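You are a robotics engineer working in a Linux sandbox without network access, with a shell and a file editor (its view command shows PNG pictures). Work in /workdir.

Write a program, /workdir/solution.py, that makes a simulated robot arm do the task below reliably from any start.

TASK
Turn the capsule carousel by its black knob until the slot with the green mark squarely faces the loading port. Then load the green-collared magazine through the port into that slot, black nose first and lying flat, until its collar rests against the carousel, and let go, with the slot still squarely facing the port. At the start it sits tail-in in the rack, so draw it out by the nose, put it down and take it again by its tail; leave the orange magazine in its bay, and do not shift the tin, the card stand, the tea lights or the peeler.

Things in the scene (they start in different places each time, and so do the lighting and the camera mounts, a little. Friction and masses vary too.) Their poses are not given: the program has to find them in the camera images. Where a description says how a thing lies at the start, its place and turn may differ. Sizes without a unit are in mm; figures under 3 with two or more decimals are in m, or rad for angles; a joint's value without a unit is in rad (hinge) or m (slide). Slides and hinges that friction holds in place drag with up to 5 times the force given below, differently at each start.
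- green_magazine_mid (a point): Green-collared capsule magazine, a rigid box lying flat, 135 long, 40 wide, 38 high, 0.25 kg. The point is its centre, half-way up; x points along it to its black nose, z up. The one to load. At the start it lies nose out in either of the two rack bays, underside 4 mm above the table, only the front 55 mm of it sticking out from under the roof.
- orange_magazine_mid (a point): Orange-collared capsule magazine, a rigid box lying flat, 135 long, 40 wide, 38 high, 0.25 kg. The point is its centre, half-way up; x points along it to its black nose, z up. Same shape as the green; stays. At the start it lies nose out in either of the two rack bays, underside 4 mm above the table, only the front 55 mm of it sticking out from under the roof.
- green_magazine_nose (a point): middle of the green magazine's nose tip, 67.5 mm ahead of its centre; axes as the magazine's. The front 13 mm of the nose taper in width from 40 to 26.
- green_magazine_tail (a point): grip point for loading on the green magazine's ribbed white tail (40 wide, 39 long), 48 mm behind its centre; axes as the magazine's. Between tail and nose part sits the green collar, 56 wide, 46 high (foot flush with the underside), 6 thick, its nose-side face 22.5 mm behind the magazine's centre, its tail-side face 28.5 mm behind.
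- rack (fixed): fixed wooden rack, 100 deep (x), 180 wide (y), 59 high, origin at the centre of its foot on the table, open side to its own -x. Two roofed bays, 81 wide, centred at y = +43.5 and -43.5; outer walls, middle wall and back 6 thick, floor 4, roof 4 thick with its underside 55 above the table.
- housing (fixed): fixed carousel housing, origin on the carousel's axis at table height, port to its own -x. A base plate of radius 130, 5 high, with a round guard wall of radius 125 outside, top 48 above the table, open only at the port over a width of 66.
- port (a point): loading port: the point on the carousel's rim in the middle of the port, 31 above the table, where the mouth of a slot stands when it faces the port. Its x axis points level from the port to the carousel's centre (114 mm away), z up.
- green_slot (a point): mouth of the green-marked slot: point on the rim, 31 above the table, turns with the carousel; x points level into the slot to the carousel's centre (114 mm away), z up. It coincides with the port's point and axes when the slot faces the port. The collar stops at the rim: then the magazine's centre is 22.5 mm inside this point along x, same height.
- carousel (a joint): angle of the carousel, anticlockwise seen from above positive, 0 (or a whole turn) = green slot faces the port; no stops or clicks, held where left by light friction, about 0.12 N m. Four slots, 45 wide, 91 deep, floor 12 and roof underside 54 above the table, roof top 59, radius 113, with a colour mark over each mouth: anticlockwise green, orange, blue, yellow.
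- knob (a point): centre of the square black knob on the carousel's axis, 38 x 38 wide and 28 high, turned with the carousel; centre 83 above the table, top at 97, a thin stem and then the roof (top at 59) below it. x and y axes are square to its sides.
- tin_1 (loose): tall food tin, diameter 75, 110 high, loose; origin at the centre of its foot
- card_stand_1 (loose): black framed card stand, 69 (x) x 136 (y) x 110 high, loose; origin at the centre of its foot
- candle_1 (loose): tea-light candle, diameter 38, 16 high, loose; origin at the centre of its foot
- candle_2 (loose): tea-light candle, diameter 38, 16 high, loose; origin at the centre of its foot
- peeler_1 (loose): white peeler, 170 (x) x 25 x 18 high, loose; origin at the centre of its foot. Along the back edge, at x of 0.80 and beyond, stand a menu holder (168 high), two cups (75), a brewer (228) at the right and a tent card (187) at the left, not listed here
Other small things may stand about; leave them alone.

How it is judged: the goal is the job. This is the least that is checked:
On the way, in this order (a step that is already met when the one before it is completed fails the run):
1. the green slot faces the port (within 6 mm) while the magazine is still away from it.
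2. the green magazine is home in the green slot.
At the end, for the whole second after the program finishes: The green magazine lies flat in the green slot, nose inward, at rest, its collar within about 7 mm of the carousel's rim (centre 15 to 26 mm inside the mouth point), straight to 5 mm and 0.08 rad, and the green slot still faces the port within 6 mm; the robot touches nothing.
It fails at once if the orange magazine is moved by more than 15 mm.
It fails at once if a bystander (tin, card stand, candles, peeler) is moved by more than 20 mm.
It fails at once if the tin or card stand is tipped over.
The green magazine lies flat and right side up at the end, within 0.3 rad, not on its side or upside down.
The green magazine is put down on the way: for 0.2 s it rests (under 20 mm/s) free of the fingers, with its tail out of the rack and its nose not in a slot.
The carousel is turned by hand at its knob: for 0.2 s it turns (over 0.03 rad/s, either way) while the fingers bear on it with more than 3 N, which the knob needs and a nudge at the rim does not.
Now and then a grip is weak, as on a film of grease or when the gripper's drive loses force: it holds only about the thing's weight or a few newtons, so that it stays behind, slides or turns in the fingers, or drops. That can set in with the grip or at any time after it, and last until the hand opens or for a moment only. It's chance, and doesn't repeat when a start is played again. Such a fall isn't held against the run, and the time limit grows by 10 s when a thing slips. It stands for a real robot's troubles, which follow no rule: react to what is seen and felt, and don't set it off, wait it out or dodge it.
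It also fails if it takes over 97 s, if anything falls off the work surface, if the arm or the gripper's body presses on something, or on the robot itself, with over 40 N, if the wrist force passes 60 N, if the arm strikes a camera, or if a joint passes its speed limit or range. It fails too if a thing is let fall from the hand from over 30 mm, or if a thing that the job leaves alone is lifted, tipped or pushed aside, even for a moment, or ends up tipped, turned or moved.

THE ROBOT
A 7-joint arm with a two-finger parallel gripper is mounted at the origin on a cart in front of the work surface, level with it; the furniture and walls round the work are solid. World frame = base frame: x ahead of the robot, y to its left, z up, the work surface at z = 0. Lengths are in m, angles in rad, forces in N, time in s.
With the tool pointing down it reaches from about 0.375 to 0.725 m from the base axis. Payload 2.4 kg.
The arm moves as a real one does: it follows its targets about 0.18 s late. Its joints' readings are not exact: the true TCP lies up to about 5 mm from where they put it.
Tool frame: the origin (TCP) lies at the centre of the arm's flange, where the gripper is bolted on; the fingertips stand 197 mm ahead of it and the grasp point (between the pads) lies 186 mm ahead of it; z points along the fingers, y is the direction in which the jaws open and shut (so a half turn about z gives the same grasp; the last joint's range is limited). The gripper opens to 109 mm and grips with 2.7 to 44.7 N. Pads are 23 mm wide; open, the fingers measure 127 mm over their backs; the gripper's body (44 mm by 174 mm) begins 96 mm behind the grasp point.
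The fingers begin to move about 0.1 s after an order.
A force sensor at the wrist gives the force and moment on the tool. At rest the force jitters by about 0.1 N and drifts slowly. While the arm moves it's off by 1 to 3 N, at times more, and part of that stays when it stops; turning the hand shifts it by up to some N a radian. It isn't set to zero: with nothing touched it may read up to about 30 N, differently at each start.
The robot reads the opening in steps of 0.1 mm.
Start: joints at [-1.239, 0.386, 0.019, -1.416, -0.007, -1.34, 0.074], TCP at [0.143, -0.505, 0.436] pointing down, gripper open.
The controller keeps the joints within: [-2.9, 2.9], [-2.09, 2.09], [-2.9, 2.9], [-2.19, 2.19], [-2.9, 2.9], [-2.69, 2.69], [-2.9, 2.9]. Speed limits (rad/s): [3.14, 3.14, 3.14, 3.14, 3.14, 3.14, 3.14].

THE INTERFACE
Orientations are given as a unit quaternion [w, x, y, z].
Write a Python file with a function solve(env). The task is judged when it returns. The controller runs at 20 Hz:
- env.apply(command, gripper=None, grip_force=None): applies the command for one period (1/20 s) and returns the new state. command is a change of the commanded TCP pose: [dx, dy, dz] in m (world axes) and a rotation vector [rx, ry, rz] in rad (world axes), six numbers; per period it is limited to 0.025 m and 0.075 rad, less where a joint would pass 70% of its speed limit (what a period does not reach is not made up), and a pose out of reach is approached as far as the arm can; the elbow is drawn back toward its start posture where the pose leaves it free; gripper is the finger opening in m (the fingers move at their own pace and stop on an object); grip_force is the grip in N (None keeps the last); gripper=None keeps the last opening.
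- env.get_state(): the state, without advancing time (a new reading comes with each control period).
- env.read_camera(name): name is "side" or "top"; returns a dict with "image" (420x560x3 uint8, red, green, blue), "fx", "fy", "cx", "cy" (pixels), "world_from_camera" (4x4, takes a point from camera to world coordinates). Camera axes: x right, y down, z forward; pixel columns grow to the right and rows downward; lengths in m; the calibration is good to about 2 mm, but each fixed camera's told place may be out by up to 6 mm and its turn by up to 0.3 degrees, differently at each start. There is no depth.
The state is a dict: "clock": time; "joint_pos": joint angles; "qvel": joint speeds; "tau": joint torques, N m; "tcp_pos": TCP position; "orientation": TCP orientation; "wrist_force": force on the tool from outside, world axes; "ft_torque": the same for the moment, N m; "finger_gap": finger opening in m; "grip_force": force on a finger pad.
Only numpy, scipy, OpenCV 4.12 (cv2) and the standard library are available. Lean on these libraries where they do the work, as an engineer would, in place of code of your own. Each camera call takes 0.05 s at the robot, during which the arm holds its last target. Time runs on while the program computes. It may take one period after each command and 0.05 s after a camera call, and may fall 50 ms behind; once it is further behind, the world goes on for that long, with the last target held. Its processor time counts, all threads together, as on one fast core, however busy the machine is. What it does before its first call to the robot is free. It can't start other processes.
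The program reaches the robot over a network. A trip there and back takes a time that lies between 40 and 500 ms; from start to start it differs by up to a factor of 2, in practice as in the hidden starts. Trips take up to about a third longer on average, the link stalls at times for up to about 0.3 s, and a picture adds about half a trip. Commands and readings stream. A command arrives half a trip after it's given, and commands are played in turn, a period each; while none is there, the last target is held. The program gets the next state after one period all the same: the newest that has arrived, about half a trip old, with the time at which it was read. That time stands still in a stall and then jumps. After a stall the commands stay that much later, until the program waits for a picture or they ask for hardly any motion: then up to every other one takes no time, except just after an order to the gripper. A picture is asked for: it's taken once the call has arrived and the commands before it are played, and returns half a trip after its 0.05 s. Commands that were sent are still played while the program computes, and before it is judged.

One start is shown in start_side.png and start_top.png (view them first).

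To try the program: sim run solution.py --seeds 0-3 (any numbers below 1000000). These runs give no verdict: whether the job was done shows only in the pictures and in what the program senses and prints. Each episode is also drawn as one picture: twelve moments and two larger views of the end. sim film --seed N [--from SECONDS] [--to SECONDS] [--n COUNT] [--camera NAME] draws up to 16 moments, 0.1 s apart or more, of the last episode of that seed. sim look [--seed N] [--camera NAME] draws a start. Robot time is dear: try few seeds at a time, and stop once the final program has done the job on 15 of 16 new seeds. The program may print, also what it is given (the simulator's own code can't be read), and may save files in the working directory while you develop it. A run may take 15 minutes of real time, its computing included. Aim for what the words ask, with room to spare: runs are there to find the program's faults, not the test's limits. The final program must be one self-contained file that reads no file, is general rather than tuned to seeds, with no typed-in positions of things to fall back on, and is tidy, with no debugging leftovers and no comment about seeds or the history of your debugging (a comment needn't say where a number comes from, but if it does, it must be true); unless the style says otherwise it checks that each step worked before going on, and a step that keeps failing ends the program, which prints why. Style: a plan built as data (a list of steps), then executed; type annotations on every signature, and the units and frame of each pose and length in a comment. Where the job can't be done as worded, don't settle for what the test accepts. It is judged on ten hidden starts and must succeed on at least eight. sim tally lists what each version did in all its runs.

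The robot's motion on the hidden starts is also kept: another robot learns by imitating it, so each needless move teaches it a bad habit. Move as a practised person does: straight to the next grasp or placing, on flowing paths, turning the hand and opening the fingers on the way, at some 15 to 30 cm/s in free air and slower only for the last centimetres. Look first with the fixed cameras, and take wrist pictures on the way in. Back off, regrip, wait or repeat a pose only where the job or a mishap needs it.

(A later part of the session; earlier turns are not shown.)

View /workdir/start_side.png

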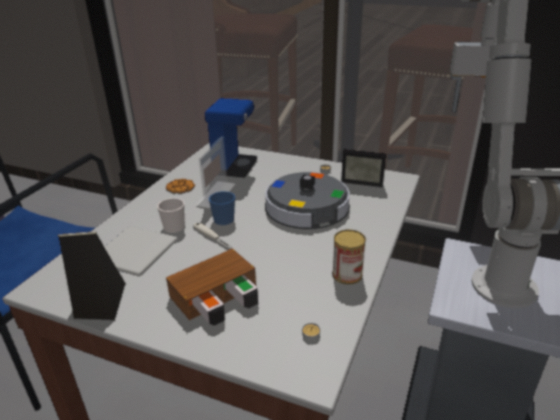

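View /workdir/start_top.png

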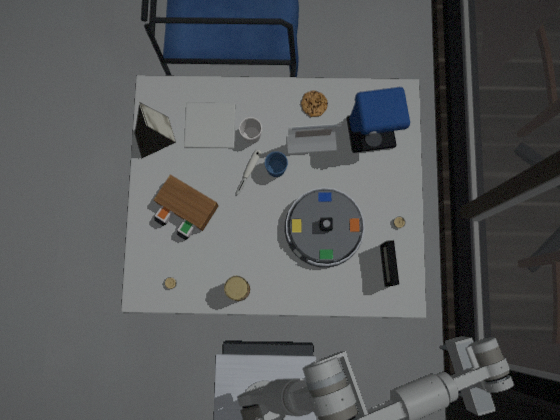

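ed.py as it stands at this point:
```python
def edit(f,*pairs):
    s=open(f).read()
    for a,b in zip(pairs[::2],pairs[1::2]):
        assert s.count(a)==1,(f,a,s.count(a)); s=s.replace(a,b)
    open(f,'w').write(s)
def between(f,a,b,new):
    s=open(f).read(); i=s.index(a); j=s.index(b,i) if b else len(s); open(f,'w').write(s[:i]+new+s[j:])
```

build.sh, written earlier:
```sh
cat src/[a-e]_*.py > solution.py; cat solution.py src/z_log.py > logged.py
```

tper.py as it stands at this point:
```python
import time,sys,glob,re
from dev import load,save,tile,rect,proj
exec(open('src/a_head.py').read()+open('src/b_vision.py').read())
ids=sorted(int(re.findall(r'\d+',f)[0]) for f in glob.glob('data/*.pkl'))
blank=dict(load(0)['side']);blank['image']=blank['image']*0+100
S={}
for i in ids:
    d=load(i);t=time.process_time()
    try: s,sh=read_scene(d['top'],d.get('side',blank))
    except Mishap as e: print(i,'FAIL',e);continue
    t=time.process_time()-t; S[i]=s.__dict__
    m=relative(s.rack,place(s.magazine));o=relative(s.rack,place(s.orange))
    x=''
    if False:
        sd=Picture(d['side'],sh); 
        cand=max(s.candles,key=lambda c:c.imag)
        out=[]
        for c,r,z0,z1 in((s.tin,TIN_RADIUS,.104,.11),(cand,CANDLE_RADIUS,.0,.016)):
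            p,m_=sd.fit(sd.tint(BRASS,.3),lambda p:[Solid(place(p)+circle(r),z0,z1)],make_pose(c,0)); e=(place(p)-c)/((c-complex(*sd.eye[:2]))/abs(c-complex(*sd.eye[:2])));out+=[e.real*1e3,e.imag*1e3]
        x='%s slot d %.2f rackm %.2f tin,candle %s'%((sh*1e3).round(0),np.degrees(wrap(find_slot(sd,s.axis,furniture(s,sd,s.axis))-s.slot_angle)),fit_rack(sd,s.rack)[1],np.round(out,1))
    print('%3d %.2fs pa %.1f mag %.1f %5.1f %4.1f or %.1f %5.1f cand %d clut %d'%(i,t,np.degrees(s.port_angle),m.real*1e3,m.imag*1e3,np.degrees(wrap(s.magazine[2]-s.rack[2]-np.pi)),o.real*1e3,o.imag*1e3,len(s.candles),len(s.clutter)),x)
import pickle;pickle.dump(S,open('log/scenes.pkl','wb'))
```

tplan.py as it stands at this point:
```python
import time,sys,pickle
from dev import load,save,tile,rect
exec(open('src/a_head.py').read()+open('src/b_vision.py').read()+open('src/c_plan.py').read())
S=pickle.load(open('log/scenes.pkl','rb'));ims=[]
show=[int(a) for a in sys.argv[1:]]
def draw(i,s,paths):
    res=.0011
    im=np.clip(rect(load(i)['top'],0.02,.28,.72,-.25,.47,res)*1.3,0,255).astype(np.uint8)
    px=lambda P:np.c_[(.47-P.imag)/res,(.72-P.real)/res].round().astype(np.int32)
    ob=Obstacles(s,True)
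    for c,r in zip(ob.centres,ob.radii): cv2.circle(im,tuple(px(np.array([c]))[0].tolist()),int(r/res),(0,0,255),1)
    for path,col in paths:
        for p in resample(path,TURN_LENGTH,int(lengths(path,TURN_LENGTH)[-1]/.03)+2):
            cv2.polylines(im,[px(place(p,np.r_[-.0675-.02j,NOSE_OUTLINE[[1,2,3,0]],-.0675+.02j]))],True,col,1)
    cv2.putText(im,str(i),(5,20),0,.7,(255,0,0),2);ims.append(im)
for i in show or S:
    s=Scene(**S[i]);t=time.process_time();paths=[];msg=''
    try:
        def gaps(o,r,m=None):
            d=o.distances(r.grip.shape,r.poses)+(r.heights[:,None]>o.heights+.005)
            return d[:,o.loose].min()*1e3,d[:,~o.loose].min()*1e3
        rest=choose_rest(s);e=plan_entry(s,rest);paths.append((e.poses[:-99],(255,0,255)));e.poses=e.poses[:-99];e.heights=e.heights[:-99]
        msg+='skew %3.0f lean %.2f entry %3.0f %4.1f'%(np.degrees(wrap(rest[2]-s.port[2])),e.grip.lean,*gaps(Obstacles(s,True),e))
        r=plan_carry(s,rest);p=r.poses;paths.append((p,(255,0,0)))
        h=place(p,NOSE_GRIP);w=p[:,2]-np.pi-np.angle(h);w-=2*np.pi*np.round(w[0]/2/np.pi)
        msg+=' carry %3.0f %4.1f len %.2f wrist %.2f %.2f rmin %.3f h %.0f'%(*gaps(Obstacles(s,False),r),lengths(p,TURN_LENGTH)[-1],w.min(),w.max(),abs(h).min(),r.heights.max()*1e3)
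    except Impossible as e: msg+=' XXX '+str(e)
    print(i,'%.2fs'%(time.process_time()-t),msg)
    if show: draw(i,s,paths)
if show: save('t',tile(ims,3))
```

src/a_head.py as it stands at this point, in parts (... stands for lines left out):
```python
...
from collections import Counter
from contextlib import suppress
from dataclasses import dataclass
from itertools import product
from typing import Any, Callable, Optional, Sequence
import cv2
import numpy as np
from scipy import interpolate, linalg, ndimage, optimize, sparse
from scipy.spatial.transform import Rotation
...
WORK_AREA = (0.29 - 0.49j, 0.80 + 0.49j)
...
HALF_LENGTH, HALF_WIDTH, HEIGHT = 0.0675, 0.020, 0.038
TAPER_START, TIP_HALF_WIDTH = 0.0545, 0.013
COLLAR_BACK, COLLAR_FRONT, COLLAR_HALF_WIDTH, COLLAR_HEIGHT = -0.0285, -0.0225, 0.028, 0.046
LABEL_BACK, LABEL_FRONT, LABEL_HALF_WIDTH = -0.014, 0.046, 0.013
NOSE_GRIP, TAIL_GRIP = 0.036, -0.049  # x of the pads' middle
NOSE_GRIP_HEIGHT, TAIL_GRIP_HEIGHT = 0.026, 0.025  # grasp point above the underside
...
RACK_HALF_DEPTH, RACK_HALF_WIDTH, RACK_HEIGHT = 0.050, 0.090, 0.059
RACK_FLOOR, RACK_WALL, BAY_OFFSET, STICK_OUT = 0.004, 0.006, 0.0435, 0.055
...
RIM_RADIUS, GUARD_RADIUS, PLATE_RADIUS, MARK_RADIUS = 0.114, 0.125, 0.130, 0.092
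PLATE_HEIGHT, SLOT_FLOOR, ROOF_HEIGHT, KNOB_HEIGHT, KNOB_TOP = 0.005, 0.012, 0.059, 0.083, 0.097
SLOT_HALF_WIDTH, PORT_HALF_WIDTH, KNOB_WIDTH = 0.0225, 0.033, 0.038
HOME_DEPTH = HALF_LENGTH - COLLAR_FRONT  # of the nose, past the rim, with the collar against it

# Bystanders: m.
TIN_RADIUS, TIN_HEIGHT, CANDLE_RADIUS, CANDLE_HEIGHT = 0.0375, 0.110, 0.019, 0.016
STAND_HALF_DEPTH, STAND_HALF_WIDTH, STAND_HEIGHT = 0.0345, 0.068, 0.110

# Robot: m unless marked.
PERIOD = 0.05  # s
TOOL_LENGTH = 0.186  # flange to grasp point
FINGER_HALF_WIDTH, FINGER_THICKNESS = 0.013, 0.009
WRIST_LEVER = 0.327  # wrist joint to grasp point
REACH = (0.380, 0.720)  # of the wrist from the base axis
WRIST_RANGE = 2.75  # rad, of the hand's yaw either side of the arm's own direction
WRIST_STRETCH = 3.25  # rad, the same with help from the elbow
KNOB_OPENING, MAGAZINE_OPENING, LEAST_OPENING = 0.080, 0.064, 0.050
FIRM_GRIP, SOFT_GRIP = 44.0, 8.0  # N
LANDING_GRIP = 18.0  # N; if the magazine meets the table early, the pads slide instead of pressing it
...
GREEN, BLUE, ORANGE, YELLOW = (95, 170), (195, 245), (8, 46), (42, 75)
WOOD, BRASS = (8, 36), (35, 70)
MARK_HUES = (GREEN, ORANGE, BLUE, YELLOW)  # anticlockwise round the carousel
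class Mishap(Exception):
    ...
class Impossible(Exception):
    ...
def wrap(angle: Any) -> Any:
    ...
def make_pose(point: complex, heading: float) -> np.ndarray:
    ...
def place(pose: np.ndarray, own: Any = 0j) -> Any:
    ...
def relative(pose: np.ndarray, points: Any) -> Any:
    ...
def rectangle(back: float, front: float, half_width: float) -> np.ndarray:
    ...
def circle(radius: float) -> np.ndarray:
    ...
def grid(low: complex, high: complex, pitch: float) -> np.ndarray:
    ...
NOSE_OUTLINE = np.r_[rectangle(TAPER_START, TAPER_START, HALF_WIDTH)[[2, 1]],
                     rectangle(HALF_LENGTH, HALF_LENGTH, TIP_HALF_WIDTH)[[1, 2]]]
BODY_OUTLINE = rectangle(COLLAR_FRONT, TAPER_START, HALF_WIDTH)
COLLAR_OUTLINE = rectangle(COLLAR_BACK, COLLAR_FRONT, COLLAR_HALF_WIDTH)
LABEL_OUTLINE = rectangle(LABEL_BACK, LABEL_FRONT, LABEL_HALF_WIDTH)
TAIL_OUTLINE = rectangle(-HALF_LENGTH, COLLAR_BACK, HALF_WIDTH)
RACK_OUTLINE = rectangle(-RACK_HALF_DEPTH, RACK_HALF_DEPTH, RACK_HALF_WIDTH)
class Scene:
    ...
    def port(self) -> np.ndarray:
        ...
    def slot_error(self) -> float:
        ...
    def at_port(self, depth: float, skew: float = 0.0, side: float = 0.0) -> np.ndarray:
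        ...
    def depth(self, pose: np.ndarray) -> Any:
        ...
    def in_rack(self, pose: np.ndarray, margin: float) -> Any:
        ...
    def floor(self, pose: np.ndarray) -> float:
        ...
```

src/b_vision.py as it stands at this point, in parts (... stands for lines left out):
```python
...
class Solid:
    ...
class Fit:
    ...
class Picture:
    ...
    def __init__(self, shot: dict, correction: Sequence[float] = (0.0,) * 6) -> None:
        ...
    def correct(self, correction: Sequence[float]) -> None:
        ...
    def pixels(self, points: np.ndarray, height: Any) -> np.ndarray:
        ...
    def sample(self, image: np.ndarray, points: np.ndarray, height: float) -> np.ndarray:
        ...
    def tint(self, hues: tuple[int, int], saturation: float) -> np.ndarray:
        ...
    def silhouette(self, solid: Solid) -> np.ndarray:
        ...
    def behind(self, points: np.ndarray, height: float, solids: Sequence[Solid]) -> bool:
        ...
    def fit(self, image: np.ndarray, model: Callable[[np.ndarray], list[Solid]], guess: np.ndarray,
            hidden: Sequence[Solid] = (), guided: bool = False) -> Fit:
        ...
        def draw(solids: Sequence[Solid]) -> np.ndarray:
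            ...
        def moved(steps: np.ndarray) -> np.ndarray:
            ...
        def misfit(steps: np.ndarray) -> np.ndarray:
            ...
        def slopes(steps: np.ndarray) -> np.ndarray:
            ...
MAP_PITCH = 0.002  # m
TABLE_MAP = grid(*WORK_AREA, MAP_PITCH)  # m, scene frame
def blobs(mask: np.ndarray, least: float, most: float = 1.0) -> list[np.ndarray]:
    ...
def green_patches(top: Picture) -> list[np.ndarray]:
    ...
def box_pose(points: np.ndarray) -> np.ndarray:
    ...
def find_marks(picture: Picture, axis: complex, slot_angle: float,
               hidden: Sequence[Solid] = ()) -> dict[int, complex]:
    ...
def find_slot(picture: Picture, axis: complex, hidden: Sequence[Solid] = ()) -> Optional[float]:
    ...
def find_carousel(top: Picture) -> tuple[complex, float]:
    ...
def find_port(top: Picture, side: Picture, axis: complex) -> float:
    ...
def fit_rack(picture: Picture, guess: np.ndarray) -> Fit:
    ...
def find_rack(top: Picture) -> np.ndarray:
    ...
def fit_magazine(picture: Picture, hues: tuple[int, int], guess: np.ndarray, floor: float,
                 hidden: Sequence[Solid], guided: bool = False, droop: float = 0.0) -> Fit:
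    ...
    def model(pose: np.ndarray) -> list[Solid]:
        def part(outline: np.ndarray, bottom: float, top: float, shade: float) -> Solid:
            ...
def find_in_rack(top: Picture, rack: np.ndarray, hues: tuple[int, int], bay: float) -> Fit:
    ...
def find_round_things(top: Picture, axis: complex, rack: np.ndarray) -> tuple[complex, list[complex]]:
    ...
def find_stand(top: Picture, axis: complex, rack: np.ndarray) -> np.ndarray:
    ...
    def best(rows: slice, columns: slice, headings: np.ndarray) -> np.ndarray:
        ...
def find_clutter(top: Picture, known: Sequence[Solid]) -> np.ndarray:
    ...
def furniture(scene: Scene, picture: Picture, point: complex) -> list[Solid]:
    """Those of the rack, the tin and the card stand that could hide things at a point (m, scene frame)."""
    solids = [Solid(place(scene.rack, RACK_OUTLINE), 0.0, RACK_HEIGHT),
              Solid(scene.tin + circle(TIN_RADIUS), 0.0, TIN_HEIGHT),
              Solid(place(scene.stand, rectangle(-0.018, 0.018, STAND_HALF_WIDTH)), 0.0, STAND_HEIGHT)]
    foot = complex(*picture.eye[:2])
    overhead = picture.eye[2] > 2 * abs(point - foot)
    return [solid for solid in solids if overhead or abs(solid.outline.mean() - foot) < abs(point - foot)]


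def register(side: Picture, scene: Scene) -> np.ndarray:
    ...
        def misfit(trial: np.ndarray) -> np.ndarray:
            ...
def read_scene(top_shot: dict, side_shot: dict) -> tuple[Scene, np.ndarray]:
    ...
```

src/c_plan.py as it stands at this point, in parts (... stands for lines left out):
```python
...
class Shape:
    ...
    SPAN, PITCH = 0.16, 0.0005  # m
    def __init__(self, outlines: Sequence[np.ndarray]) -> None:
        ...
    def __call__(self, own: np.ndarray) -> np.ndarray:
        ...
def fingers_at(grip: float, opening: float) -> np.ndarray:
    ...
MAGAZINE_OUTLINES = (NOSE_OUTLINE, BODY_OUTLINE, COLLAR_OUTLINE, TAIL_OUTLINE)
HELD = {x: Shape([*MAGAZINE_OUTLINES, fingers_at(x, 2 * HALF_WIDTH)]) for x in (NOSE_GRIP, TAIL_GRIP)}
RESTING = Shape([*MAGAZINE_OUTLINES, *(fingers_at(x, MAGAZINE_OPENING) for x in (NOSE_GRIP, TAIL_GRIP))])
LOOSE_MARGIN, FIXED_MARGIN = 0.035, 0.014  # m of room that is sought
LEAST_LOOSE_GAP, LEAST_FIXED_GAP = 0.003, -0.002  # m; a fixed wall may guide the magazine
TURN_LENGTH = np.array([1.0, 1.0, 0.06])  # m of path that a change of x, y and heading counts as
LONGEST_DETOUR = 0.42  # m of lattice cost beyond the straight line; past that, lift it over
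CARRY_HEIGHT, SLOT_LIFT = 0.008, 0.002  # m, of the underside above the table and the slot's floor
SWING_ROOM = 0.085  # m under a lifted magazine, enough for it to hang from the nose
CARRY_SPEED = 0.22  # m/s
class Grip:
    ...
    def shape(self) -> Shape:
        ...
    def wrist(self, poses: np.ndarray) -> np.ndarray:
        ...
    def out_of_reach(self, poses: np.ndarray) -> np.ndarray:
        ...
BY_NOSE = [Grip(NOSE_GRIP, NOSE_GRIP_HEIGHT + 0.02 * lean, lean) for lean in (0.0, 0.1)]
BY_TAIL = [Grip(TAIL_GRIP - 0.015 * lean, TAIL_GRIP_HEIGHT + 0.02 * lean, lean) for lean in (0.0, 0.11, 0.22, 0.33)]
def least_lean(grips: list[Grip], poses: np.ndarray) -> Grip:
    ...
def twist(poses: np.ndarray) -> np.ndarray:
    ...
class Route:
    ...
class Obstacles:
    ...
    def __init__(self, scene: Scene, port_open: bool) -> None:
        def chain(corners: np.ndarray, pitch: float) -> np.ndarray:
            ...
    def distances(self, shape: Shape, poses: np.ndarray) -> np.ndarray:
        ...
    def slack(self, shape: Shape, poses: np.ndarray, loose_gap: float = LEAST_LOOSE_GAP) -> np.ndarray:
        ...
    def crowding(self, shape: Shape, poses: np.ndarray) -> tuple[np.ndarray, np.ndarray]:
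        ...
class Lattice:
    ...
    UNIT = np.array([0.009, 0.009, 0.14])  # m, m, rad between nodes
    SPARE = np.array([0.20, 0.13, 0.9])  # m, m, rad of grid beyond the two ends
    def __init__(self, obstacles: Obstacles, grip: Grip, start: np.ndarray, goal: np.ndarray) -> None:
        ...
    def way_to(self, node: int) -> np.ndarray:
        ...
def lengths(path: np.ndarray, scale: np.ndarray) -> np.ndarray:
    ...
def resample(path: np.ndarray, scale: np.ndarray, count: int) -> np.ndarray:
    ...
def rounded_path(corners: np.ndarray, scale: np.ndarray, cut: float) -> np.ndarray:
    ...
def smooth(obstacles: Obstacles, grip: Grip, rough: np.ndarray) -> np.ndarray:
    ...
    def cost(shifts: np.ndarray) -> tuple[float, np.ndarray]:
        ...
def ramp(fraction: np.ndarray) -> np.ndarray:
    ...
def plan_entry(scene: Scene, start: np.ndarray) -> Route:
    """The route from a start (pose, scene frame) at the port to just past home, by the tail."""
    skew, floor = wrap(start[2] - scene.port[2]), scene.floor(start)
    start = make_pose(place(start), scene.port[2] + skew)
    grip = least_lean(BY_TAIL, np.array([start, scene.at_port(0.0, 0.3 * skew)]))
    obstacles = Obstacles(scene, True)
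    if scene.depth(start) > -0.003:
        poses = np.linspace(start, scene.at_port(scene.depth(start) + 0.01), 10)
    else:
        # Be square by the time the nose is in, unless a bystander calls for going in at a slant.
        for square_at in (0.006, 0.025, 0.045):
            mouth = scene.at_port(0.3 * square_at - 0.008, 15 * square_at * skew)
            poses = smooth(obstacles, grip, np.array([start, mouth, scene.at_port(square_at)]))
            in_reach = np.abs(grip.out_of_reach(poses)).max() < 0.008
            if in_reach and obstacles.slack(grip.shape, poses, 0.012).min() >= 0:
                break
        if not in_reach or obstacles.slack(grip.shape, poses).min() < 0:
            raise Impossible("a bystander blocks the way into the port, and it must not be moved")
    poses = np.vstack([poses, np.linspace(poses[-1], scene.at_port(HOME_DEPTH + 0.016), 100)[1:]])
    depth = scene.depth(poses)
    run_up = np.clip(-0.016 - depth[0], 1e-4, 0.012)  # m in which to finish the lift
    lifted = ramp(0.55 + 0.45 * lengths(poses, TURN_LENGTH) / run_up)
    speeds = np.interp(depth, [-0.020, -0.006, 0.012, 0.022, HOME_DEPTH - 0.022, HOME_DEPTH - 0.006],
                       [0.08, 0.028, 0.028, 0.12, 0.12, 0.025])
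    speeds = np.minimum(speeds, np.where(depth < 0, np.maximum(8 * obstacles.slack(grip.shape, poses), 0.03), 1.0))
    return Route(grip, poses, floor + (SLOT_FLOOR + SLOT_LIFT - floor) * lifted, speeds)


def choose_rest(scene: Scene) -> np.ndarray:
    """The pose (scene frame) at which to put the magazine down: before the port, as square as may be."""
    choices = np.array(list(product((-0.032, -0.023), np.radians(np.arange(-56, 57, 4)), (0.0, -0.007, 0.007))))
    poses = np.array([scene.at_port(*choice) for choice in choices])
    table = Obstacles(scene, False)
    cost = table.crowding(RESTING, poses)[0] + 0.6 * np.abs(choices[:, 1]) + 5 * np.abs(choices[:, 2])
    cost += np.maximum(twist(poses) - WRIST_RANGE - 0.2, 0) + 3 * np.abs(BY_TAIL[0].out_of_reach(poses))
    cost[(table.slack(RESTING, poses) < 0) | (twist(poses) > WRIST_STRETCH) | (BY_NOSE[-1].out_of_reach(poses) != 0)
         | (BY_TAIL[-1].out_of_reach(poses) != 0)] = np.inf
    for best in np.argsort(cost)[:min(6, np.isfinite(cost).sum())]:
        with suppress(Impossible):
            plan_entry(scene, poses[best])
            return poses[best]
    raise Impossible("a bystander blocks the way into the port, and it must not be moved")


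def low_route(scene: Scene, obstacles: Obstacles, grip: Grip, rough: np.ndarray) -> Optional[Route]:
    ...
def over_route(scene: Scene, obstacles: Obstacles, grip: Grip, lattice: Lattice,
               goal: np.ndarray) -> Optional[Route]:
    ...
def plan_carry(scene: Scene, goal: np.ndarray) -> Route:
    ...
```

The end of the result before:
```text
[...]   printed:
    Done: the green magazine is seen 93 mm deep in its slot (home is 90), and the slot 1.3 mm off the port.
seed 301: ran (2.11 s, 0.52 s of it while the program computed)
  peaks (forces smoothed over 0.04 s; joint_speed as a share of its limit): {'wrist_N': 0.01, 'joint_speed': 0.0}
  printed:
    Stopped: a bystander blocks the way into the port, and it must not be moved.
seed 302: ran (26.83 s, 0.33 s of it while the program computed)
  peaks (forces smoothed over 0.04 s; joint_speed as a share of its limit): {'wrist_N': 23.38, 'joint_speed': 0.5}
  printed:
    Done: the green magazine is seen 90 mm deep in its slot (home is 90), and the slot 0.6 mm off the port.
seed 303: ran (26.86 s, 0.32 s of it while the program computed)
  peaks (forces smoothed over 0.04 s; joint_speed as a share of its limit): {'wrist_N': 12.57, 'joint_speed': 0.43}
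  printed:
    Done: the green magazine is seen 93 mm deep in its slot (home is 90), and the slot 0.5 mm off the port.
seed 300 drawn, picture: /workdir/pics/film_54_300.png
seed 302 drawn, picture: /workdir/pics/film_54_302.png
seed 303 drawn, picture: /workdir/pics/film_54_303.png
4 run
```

```bash
cd /workdir && sim look --seed 301 --camera top; ls -t pics | head -3
```

View /workdir/pics/film_54_302.png

```text
picture: /workdir/pics/look_105.png
look_105.png
film_54_303.png
film_54_302.png
```

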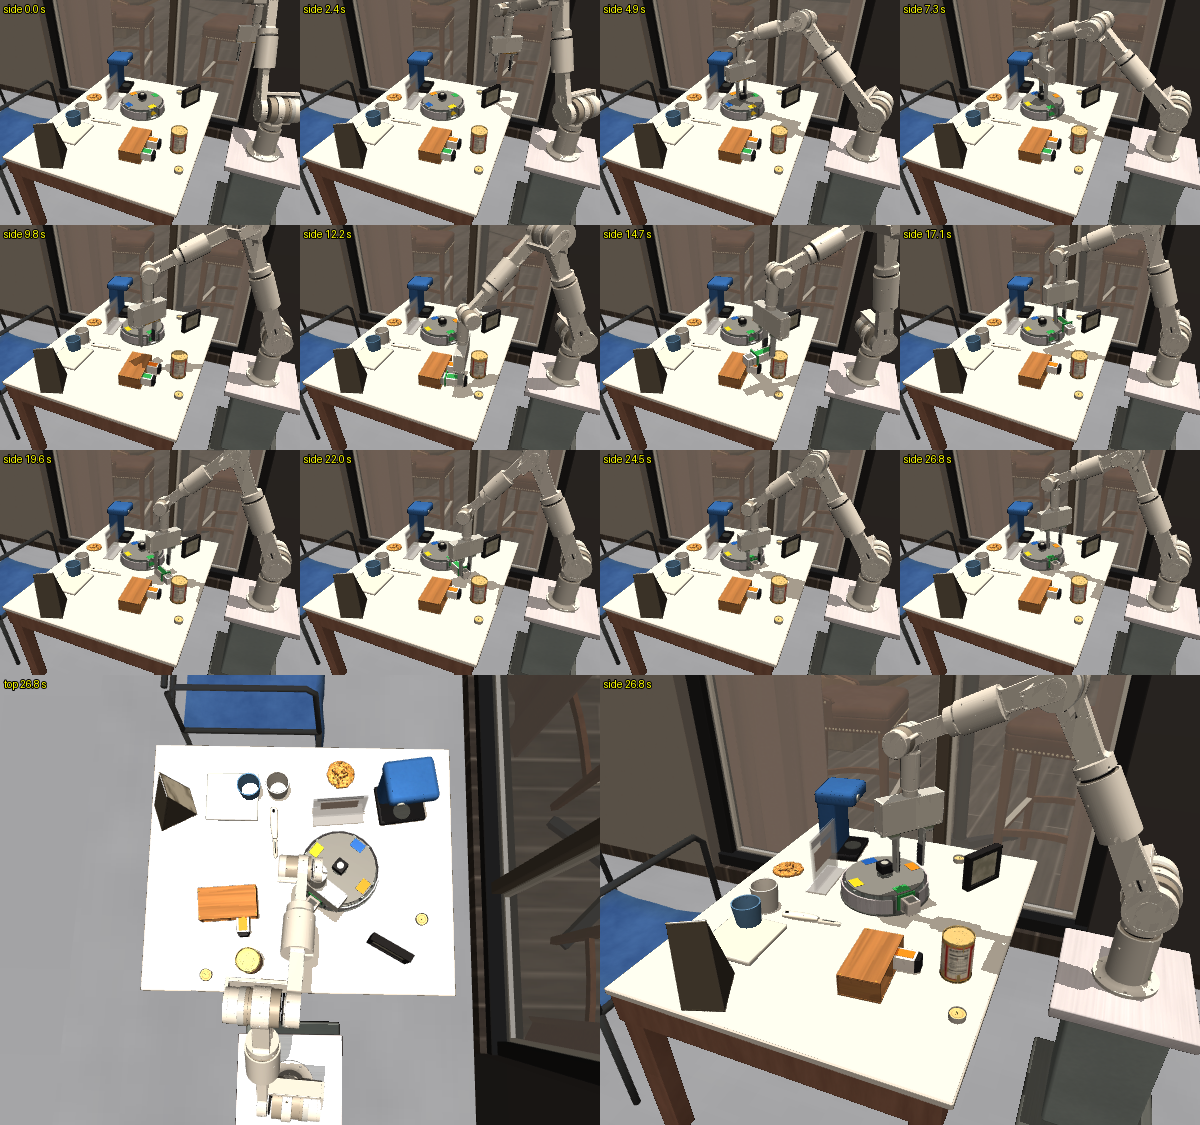

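View /workdir/pics/look_105.png

```bash
cd /workdir && ls; cat dev.py | head -30; cat grab*.py | head -20
```

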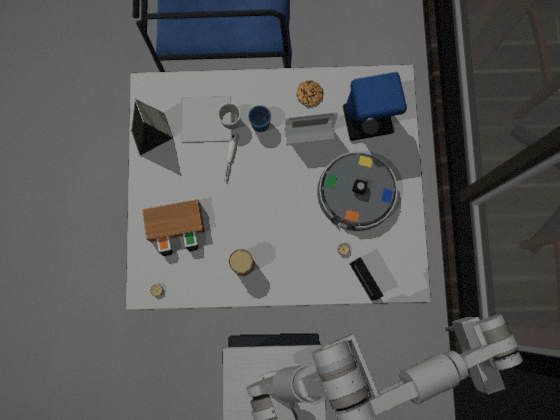

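```text
build.sh
data
dev.py
ed.py
exp1.py
exp2.py
exp3.py
fault.sh
grab.py
kin.py
kin2.py
log
logged.py
looks
mklooks.py
o1.txt
o2.txt
ov.py
per0.py
per1.py
pics
prof.py
show.py
solution.py
src
start_side.png
start_top.png
t1.py
thang.py
tins.py
tmom.py
tper.py
tplan.py
tvis.py
zz.py
zz2.py
import numpy as np, cv2, pickle
def load(i): return pickle.load(open('data/s%d.pkl'%i,'rb'))
def proj(c,P):
    T=c['world_from_camera']; p=(P-T[:3,3])@T[:3,:3]
    return np.stack([c['fx']*p[...,0]/p[...,2]+c['cx'],c['fy']*p[...,1]/p[...,2]+c['cy']],-1)
def rect(c,z,x0,x1,y0,y1,res):
    xs=np.arange(x1,x0,-res); ys=np.arange(y1,y0,-res)
    X,Y=np.meshgrid(xs,ys,indexing='ij'); uv=proj(c,np.stack([X,Y,X*0+z],-1)).astype(np.float32)
    return cv2.remap(c['image'],uv[...,0],uv[...,1],cv2.INTER_CUBIC)
def save(n,im): cv2.imwrite('pics/'+n+'.png',im[...,::-1])
def tile(ims,n):
    ims=list(ims)
    while len(ims)%n: ims.append(ims[0]*0)
    return np.vstack([np.hstack(ims[i:i+n]) for i in range(0,len(ims),n)])
import numpy as np, pickle, time, os
def solve(env):
    s=env.get_state(); print(s)
    d={'state':s}
    for n in ('top','side'):
        d[n]=env.read_camera(n)
        print(n,{k:v for k,v in d[n].items() if k!='image'}, env.get_state()['clock'])
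    d['top2']=env.read_camera('top'); d['side2']=env.read_camera('side')
    os.makedirs('data',exist_ok=True)
    i=len(os.listdir('data'))
    pickle.dump(d,open('data/s%d.pkl'%i,'wb'))
    print(i, [a for a in dir(env) if not a.startswith('_')])
```

```bash
cd /workdir && export OMP_NUM_THREADS=1; cat mklooks.py; cat > grab1.py <<'E'
import pickle
def solve(env):
    pickle.dump({n:env.read_camera(n) for n in('top','side')},open('data/s301.pkl','wb'))
E
sim run grab1.py --seeds 301 | head -1; python tper.py | grep "^301"; python - <<'E'
import pickle
from dev import *
exec(open('solution.py').read())
s=Scene(**pickle.load(open('log/scenes.pkl','rb'))[301])
print([np.round(relative(s.port,c)*1e3) for c in s.candles], np.round(relative(s.port,place(s.stand))*1e3), np.round(relative(s.port,s.clutter)*1e3))
d=load(301); c=place(s.port,-.05); res=.0004
im=np.clip(rect(d['top'],0.016,c.real-.16,c.real+.16,c.imag-.16,c.imag+.16,res)*1.8,0,255).astype(np.uint8)
px=lambda P:np.c_[(c.imag+.16-P.imag)/res,(c.real+.16-P.real)/res].round().astype(np.int32)
ob=Obstacles(s,True)
for cc,r in zip(ob.centres,ob.radii): cv2.circle(im,tuple(px(np.array([cc]))[0].tolist()),int(r/res),(0,0,255),1)
for o in MAGAZINE_OUTLINES: cv2.polylines(im,[px(place(s.at_port(0.),o))],True,(255,0,0),1)
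save('t',im)
E
```

View /workdir/pics/t.png

```text
from dev import *
from scipy.optimize import least_squares
from scipy.spatial.transform import Rotation as R
def corners(im):
    g=cv2.GaussianBlur(im.mean(2).astype(np.float32),(0,0),1)
    t=np.median(g[150:300,150:400]); 
    m=(g>t*0.88).astype(np.uint8); m[335:]=0
    m=cv2.morphologyEx(m,cv2.MORPH_OPEN,np.ones((5,5)))
    n,lab,st,_=cv2.connectedComponentsWithStats(m); k=1+st[1:,4].argmax()
    c=cv2.findContours((lab==k).astype(np.uint8),cv2.RETR_EXTERNAL,cv2.CHAIN_APPROX_NONE)[0][0]
    p=cv2.approxPolyN(cv2.convexHull(c).astype(np.float32),4).reshape(4,2)
    d=p-p.mean(0); return p[np.argsort(np.arctan2(d[:,1],d[:,0]))]
def unproj(c,uv,z):
    T=c['world_from_camera']; d=np.c_[(uv[:,0]-c['cx'])/c['fx'],(uv[:,1]-c['cy'])/c['fy'],np.ones(len(uv))]@T[:3,:3].T
    return T[:3,3]+d*((z-T[2,3])/d[:,2:])
W=np.median([unproj(load(i)['top'],corners(load(i)['top']['image']),0) for i in range(16)],0);print(W)
T0=np.mean([load(i)['top']['world_from_camera'] for i in range(16)],0); print(np.std([load(i)['top']['world_from_camera'][:3,3] for i in range(16)],0))
for s in range(100,200):
    im=cv2.imread('looks/t%d.png'%s)[...,::-1].copy(); p=corners(im); c=dict(load(0)['top']); c['image']=im
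    def mk(v):
        T=np.eye(4);T[:3,:3]=(R.from_rotvec(v[:3])*R.from_matrix(T0[:3,:3])).as_matrix();T[:3,3]=T0[:3,3]+v[3:];c['world_from_camera']=T;return c
    r=least_squares(lambda v:np.r_[(proj(mk(v),W)-p).ravel(),v[3:]/.015],np.zeros(6)); mk(r.x)
    if r.cost>8: print(s,r.cost); continue
    pickle.dump({'top':c},open('data/s%d.pkl'%s,'wb'))
seed 301: ran (1.59 s)
301 0.22s pa 154.8 mag -38.1 -42.8  1.5 or -39.5  42.0 cand 2 clut 28 
[np.complex128(-79-34j), np.complex128(-443+463j)] (-144-130j) [ -38.+402.j  -25.+397.j  -29.+406.j  -16.+401.j  -20.+410.j   -7.+405.j
  -11.+414.j    3.+410.j   -2.+419.j   12.+414.j   21.+418.j   34.+413.j
   30.+422.j   25.+431.j -115.+730.j   43.+418.j   39.+427.j   34.+436.j
 -106.+734.j   52.+422.j  -97.+738.j   65.+417.j   61.+426.j  -88.+743.j
   74.+421.j   70.+430.j   83.+426.j   92.+430.j]
```

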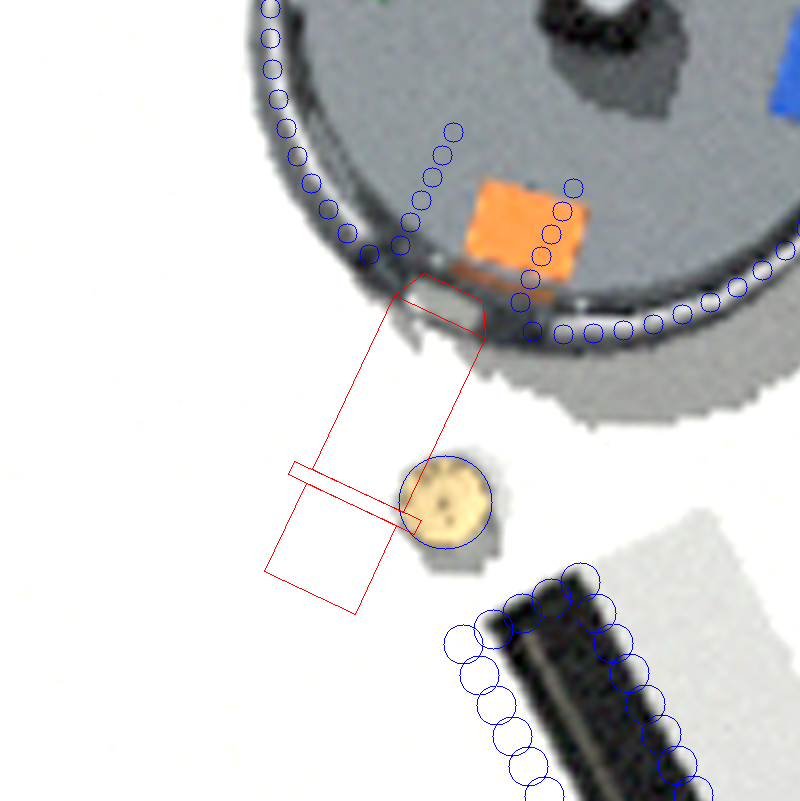

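```bash
cd /workdir && export OMP_NUM_THREADS=1; python - <<'E'
import pickle
from dev import *
exec(open('solution.py').read())
S=pickle.load(open('log/scenes.pkl','rb'))
h=np.degrees([wrap(2*s['stand'][2])/2 for s in S.values()]); print(np.percentile(h,[0,5,25,50,75,95,100]).round(0))
ims=[]
for i in [0,1,2,3,4,5,6,301]:
    s=Scene(**S[i]); d=load(i)
    for n in('side','top'):
        p=Picture(d[n]); uv=p.pixels(np.array([place(s.stand)]),.05)[0]
        im=cv2.resize(cv2.getRectSubPix(d[n]['image'],(80,80),(float(uv[0]),float(uv[1]))),(400,400),interpolation=cv2.INTER_CUBIC)
        im=(255*(im/255.)**.6).astype(np.uint8)
        q=p.pixels(place(s.stand,rectangle(-.0345,.0345,.068)),0.); cv2.polylines(im,[((q-uv+40)*5).astype(np.int32)],True,(255,0,255),1); ims.append(im)
save('t',tile(ims,4))
E
```

View /workdir/pics/t.png

```text
[-90. -84. -72. -52. -28.  84.  88.]
```

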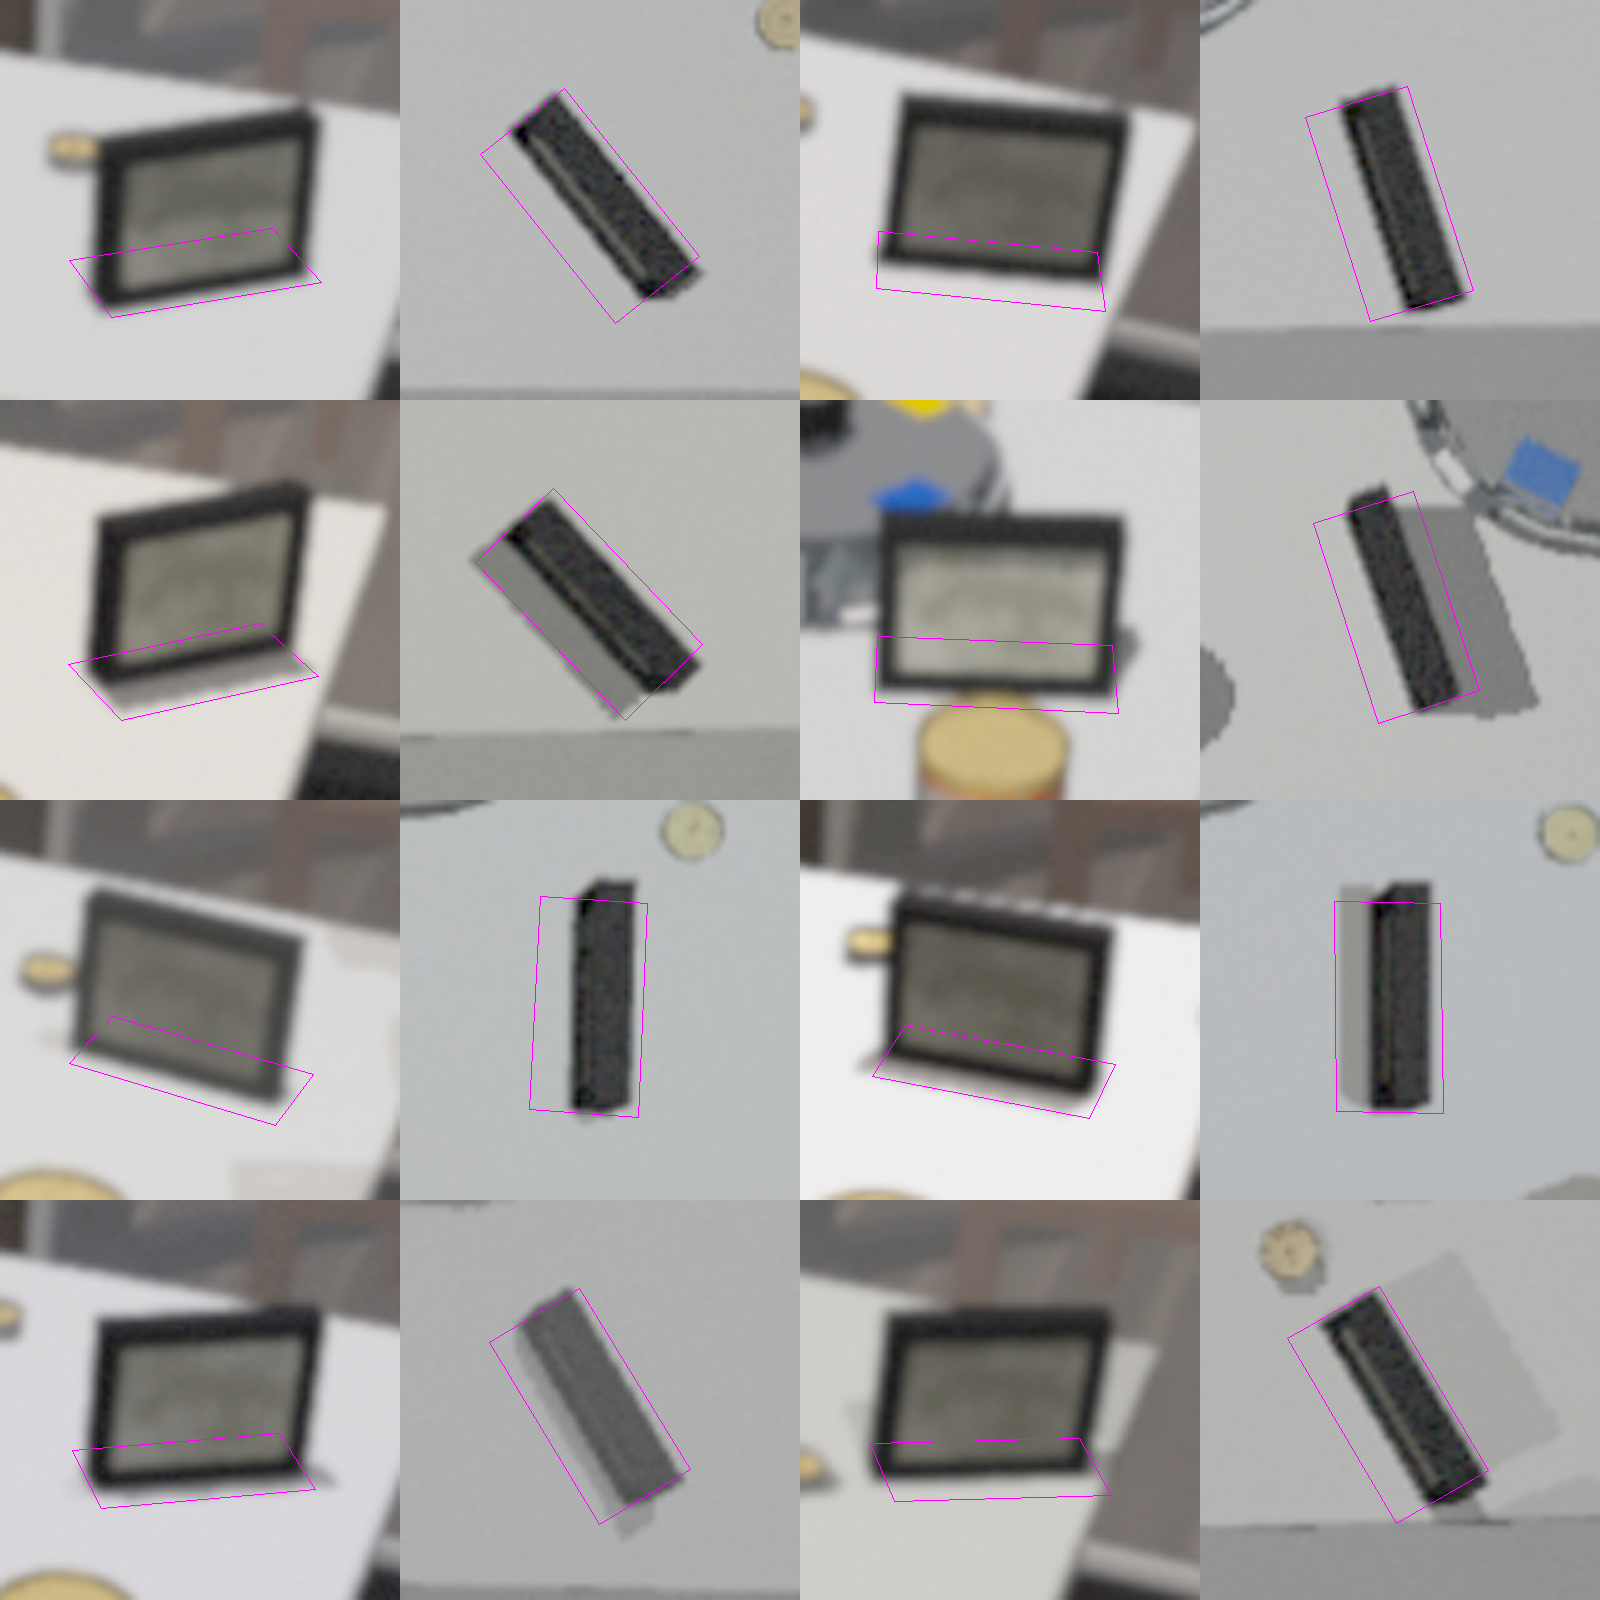

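```bash
cd /workdir && export OMP_NUM_THREADS=1; (cat solution.py; cat <<'E'

def solve(env):
    job=Job(env); arm=job.arm; s,job.correction=read_scene(arm.look('top'),arm.look('side')); job.scene=s
    st=s.stand.copy()
    if np.sin(st[2])<0: st[2]+=np.pi   # x towards +y
    print('stand',st)
    for m in (job.reach_knob,job.grip_knob,job.turn_knob,job.release_knob): m()
    print('offset',arm.offset)
    def H(x,y,z): p=place(st,x+1j*y); return np.array([p.real,p.imag,z,wrap(st[2]),0])
    arm.hop(H(.10,0,.03),CRUISE_HEIGHT,0.0)
    ims=[arm.look('side')['image']]
    for x in (.052,.044,.036):   # finger half width .0115
        arm.slide(H(x+.03,-.06,.03),.1); arm.slide(H(x,-.06,.03),.03); f=arm.gauge(); F=[]
        arm.slide(H(x,.06,.03),.05,lambda:F.append(abs(f()[0])) and False); arm.hold(4); print(x,'max F %.1f'%max(F))
        arm.slide(H(.10,0,.03),.1); arm.hold(6); ims.append(arm.look('side')['image'])
    arm.hop(np.array([.46,.2,.2,0,0]),.2); arm.hold(8)
    print('after',find_stand(Picture(arm.look('top')),s.axis,s.rack))
    uv=Picture(arm.look('side')).pixels(np.array([place(st)]),.05)[0]
    cv2.imwrite('pics/t.png',np.hstack([cv2.resize(cv2.getRectSubPix(i,(100,100),(float(uv[0]),float(uv[1]))),(400,400))[...,::-1] for i in ims]))
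E
) > probe.py; python - <<'E'
import pickle,numpy as np
S=pickle.load(open('log/scenes.pkl','rb'))
for i,s in S.items():
    if i>=100 and s['stand'][0]>.42 and abs(complex(*s['stand'][:2])-s['axis'])>.27: print(i,s['stand'].round(2),np.round(s['axis'],2),np.round(s['tin'],2),np.round(s['candles'],2))
E
```

```text
153 [ 0.42 -0.3   2.27] (0.67-0.15j) (0.38+0.12j) [0.57-0.39j 0.37+0.32j]
179 [ 0.46 -0.34  2.34] (0.67-0.12j) (0.38+0.09j) [0.56-0.38j 0.32+0.33j]
192 [ 0.42 -0.31  2.13] (0.66-0.15j) (0.37+0.14j) [0.51-0.36j 0.36+0.35j]
```

```bash
cd /workdir && sed -i 's/z,wrap(st\[2\]),0\])/z,wrap(st[2]-np.pi),0])/' probe.py && sim run probe.py --seeds 179
```

View /workdir/pics/t.png

```text
seed 179: ran (35.14 s, 0.28 s of it while the program computed)
  peaks (forces smoothed over 0.04 s; joint_speed as a share of its limit): {'wrist_N': 13.0, 'joint_speed': 0.39}
  printed:
    stand [ 0.462     -0.348      2.3387412]
    offset (-0.006353331714272992+0.007232205421131524j)
    0.052 max F 1.0
    0.044 max F 1.1
    0.036 max F 1.3
    after [ 0.462     -0.348      2.3387412]
seed 179 drawn, picture: /workdir/pics/film_56_179.png
1 run
```

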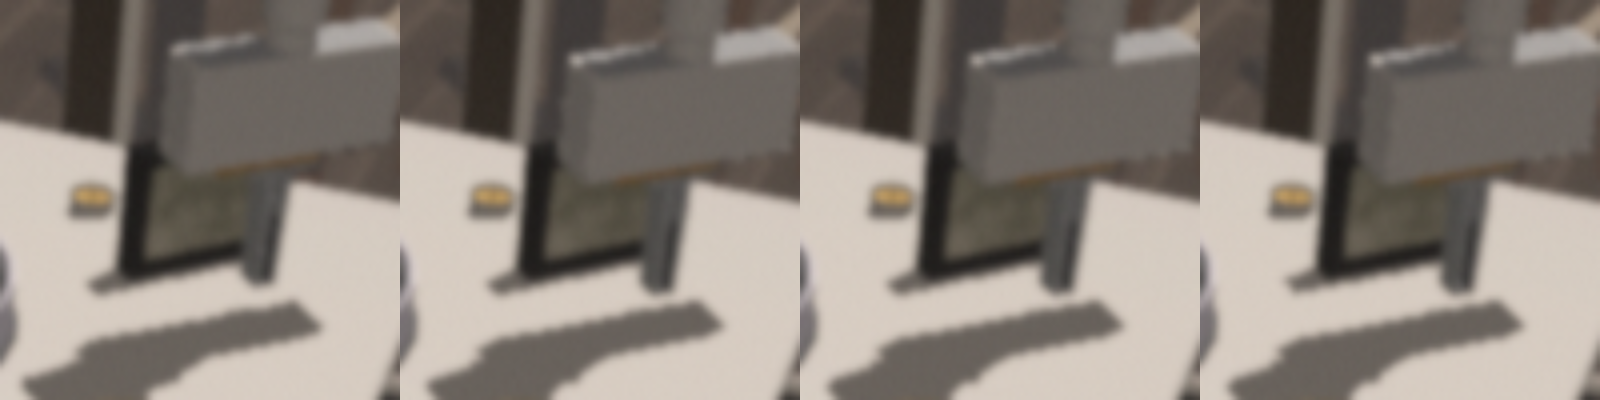

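```bash
cd /workdir && export OMP_NUM_THREADS=1; python - <<'E'
from ed import *
edit('src/a_head.py',"STAND_HALF_DEPTH, STAND_HALF_WIDTH, STAND_HEIGHT = 0.0345, 0.068, 0.110","STAND_HALF_DEPTH, STAND_HALF_WIDTH, STAND_HEIGHT = 0.020, 0.068, 0.110  # square to its face, with some to spare")
edit('src/b_vision.py',"rectangle(-0.018, 0.018, STAND_HALF_WIDTH)","rectangle(-STAND_HALF_DEPTH, STAND_HALF_DEPTH, STAND_HALF_WIDTH)")
s=open('src/c_plan.py').read().replace("a bystander blocks the way into the port, and it must not be moved","there is no way into the port that keeps clear of the bystanders"); open('src/c_plan.py','w').write(s)
E
sh build.sh; python tplan.py > o1.txt; grep XXX o1.txt; awk '{for(i=1;i<NF;i++) if($i=="entry" && $(i+1)<15) print}' o1.txt; python tplan.py 129 162 173 185 171 301 | cat
```

View /workdir/pics/t.png

```text
3 0.08s  XXX there is no way into the port that keeps clear of the bystanders
116 0.30s  XXX there is no way into the port that keeps clear of the bystanders
129 0.29s  XXX there is no way into the port that keeps clear of the bystanders
162 0.27s  XXX there is no way into the port that keeps clear of the bystanders
171 0.26s  XXX there is no way into the port that keeps clear of the bystanders
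173 0.25s  XXX there is no way into the port that keeps clear of the bystanders
185 0.29s  XXX there is no way into the port that keeps clear of the bystanders
301 0.27s  XXX there is no way into the port that keeps clear of the bystanders
1 0.12s skew  28 lean 0.22 entry  13  2.3 carry  26 10.4 len 0.39 wrist -0.12 3.05 rmin 0.416 h 8
102 0.11s skew   8 lean 0.00 entry  11  2.2 carry   8  3.7 len 0.20 wrist -0.33 2.31 rmin 0.479 h 8
105 0.06s skew   0 lean 0.00 entry  14  7.8 carry  14  6.3 len 0.36 wrist -0.65 2.46 rmin 0.439 h 195
149 0.16s skew  24 lean 0.22 entry   8  0.9 carry  25 11.2 len 0.50 wrist -0.75 3.01 rmin 0.413 h 195
195 0.17s skew  24 lean 0.22 entry  14  7.8 carry  27  9.7 len 0.53 wrist -0.64 3.29 rmin 0.432 h 8
129 0.30s  XXX there is no way into the port that keeps clear of the bystanders
162 0.28s  XXX there is no way into the port that keeps clear of the bystanders
173 0.24s  XXX there is no way into the port that keeps clear of the bystanders
185 0.30s  XXX there is no way into the port that keeps clear of the bystanders
171 0.25s  XXX there is no way into the port that keeps clear of the bystanders
301 0.26s  XXX there is no way into the port that keeps clear of the bystanders
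```

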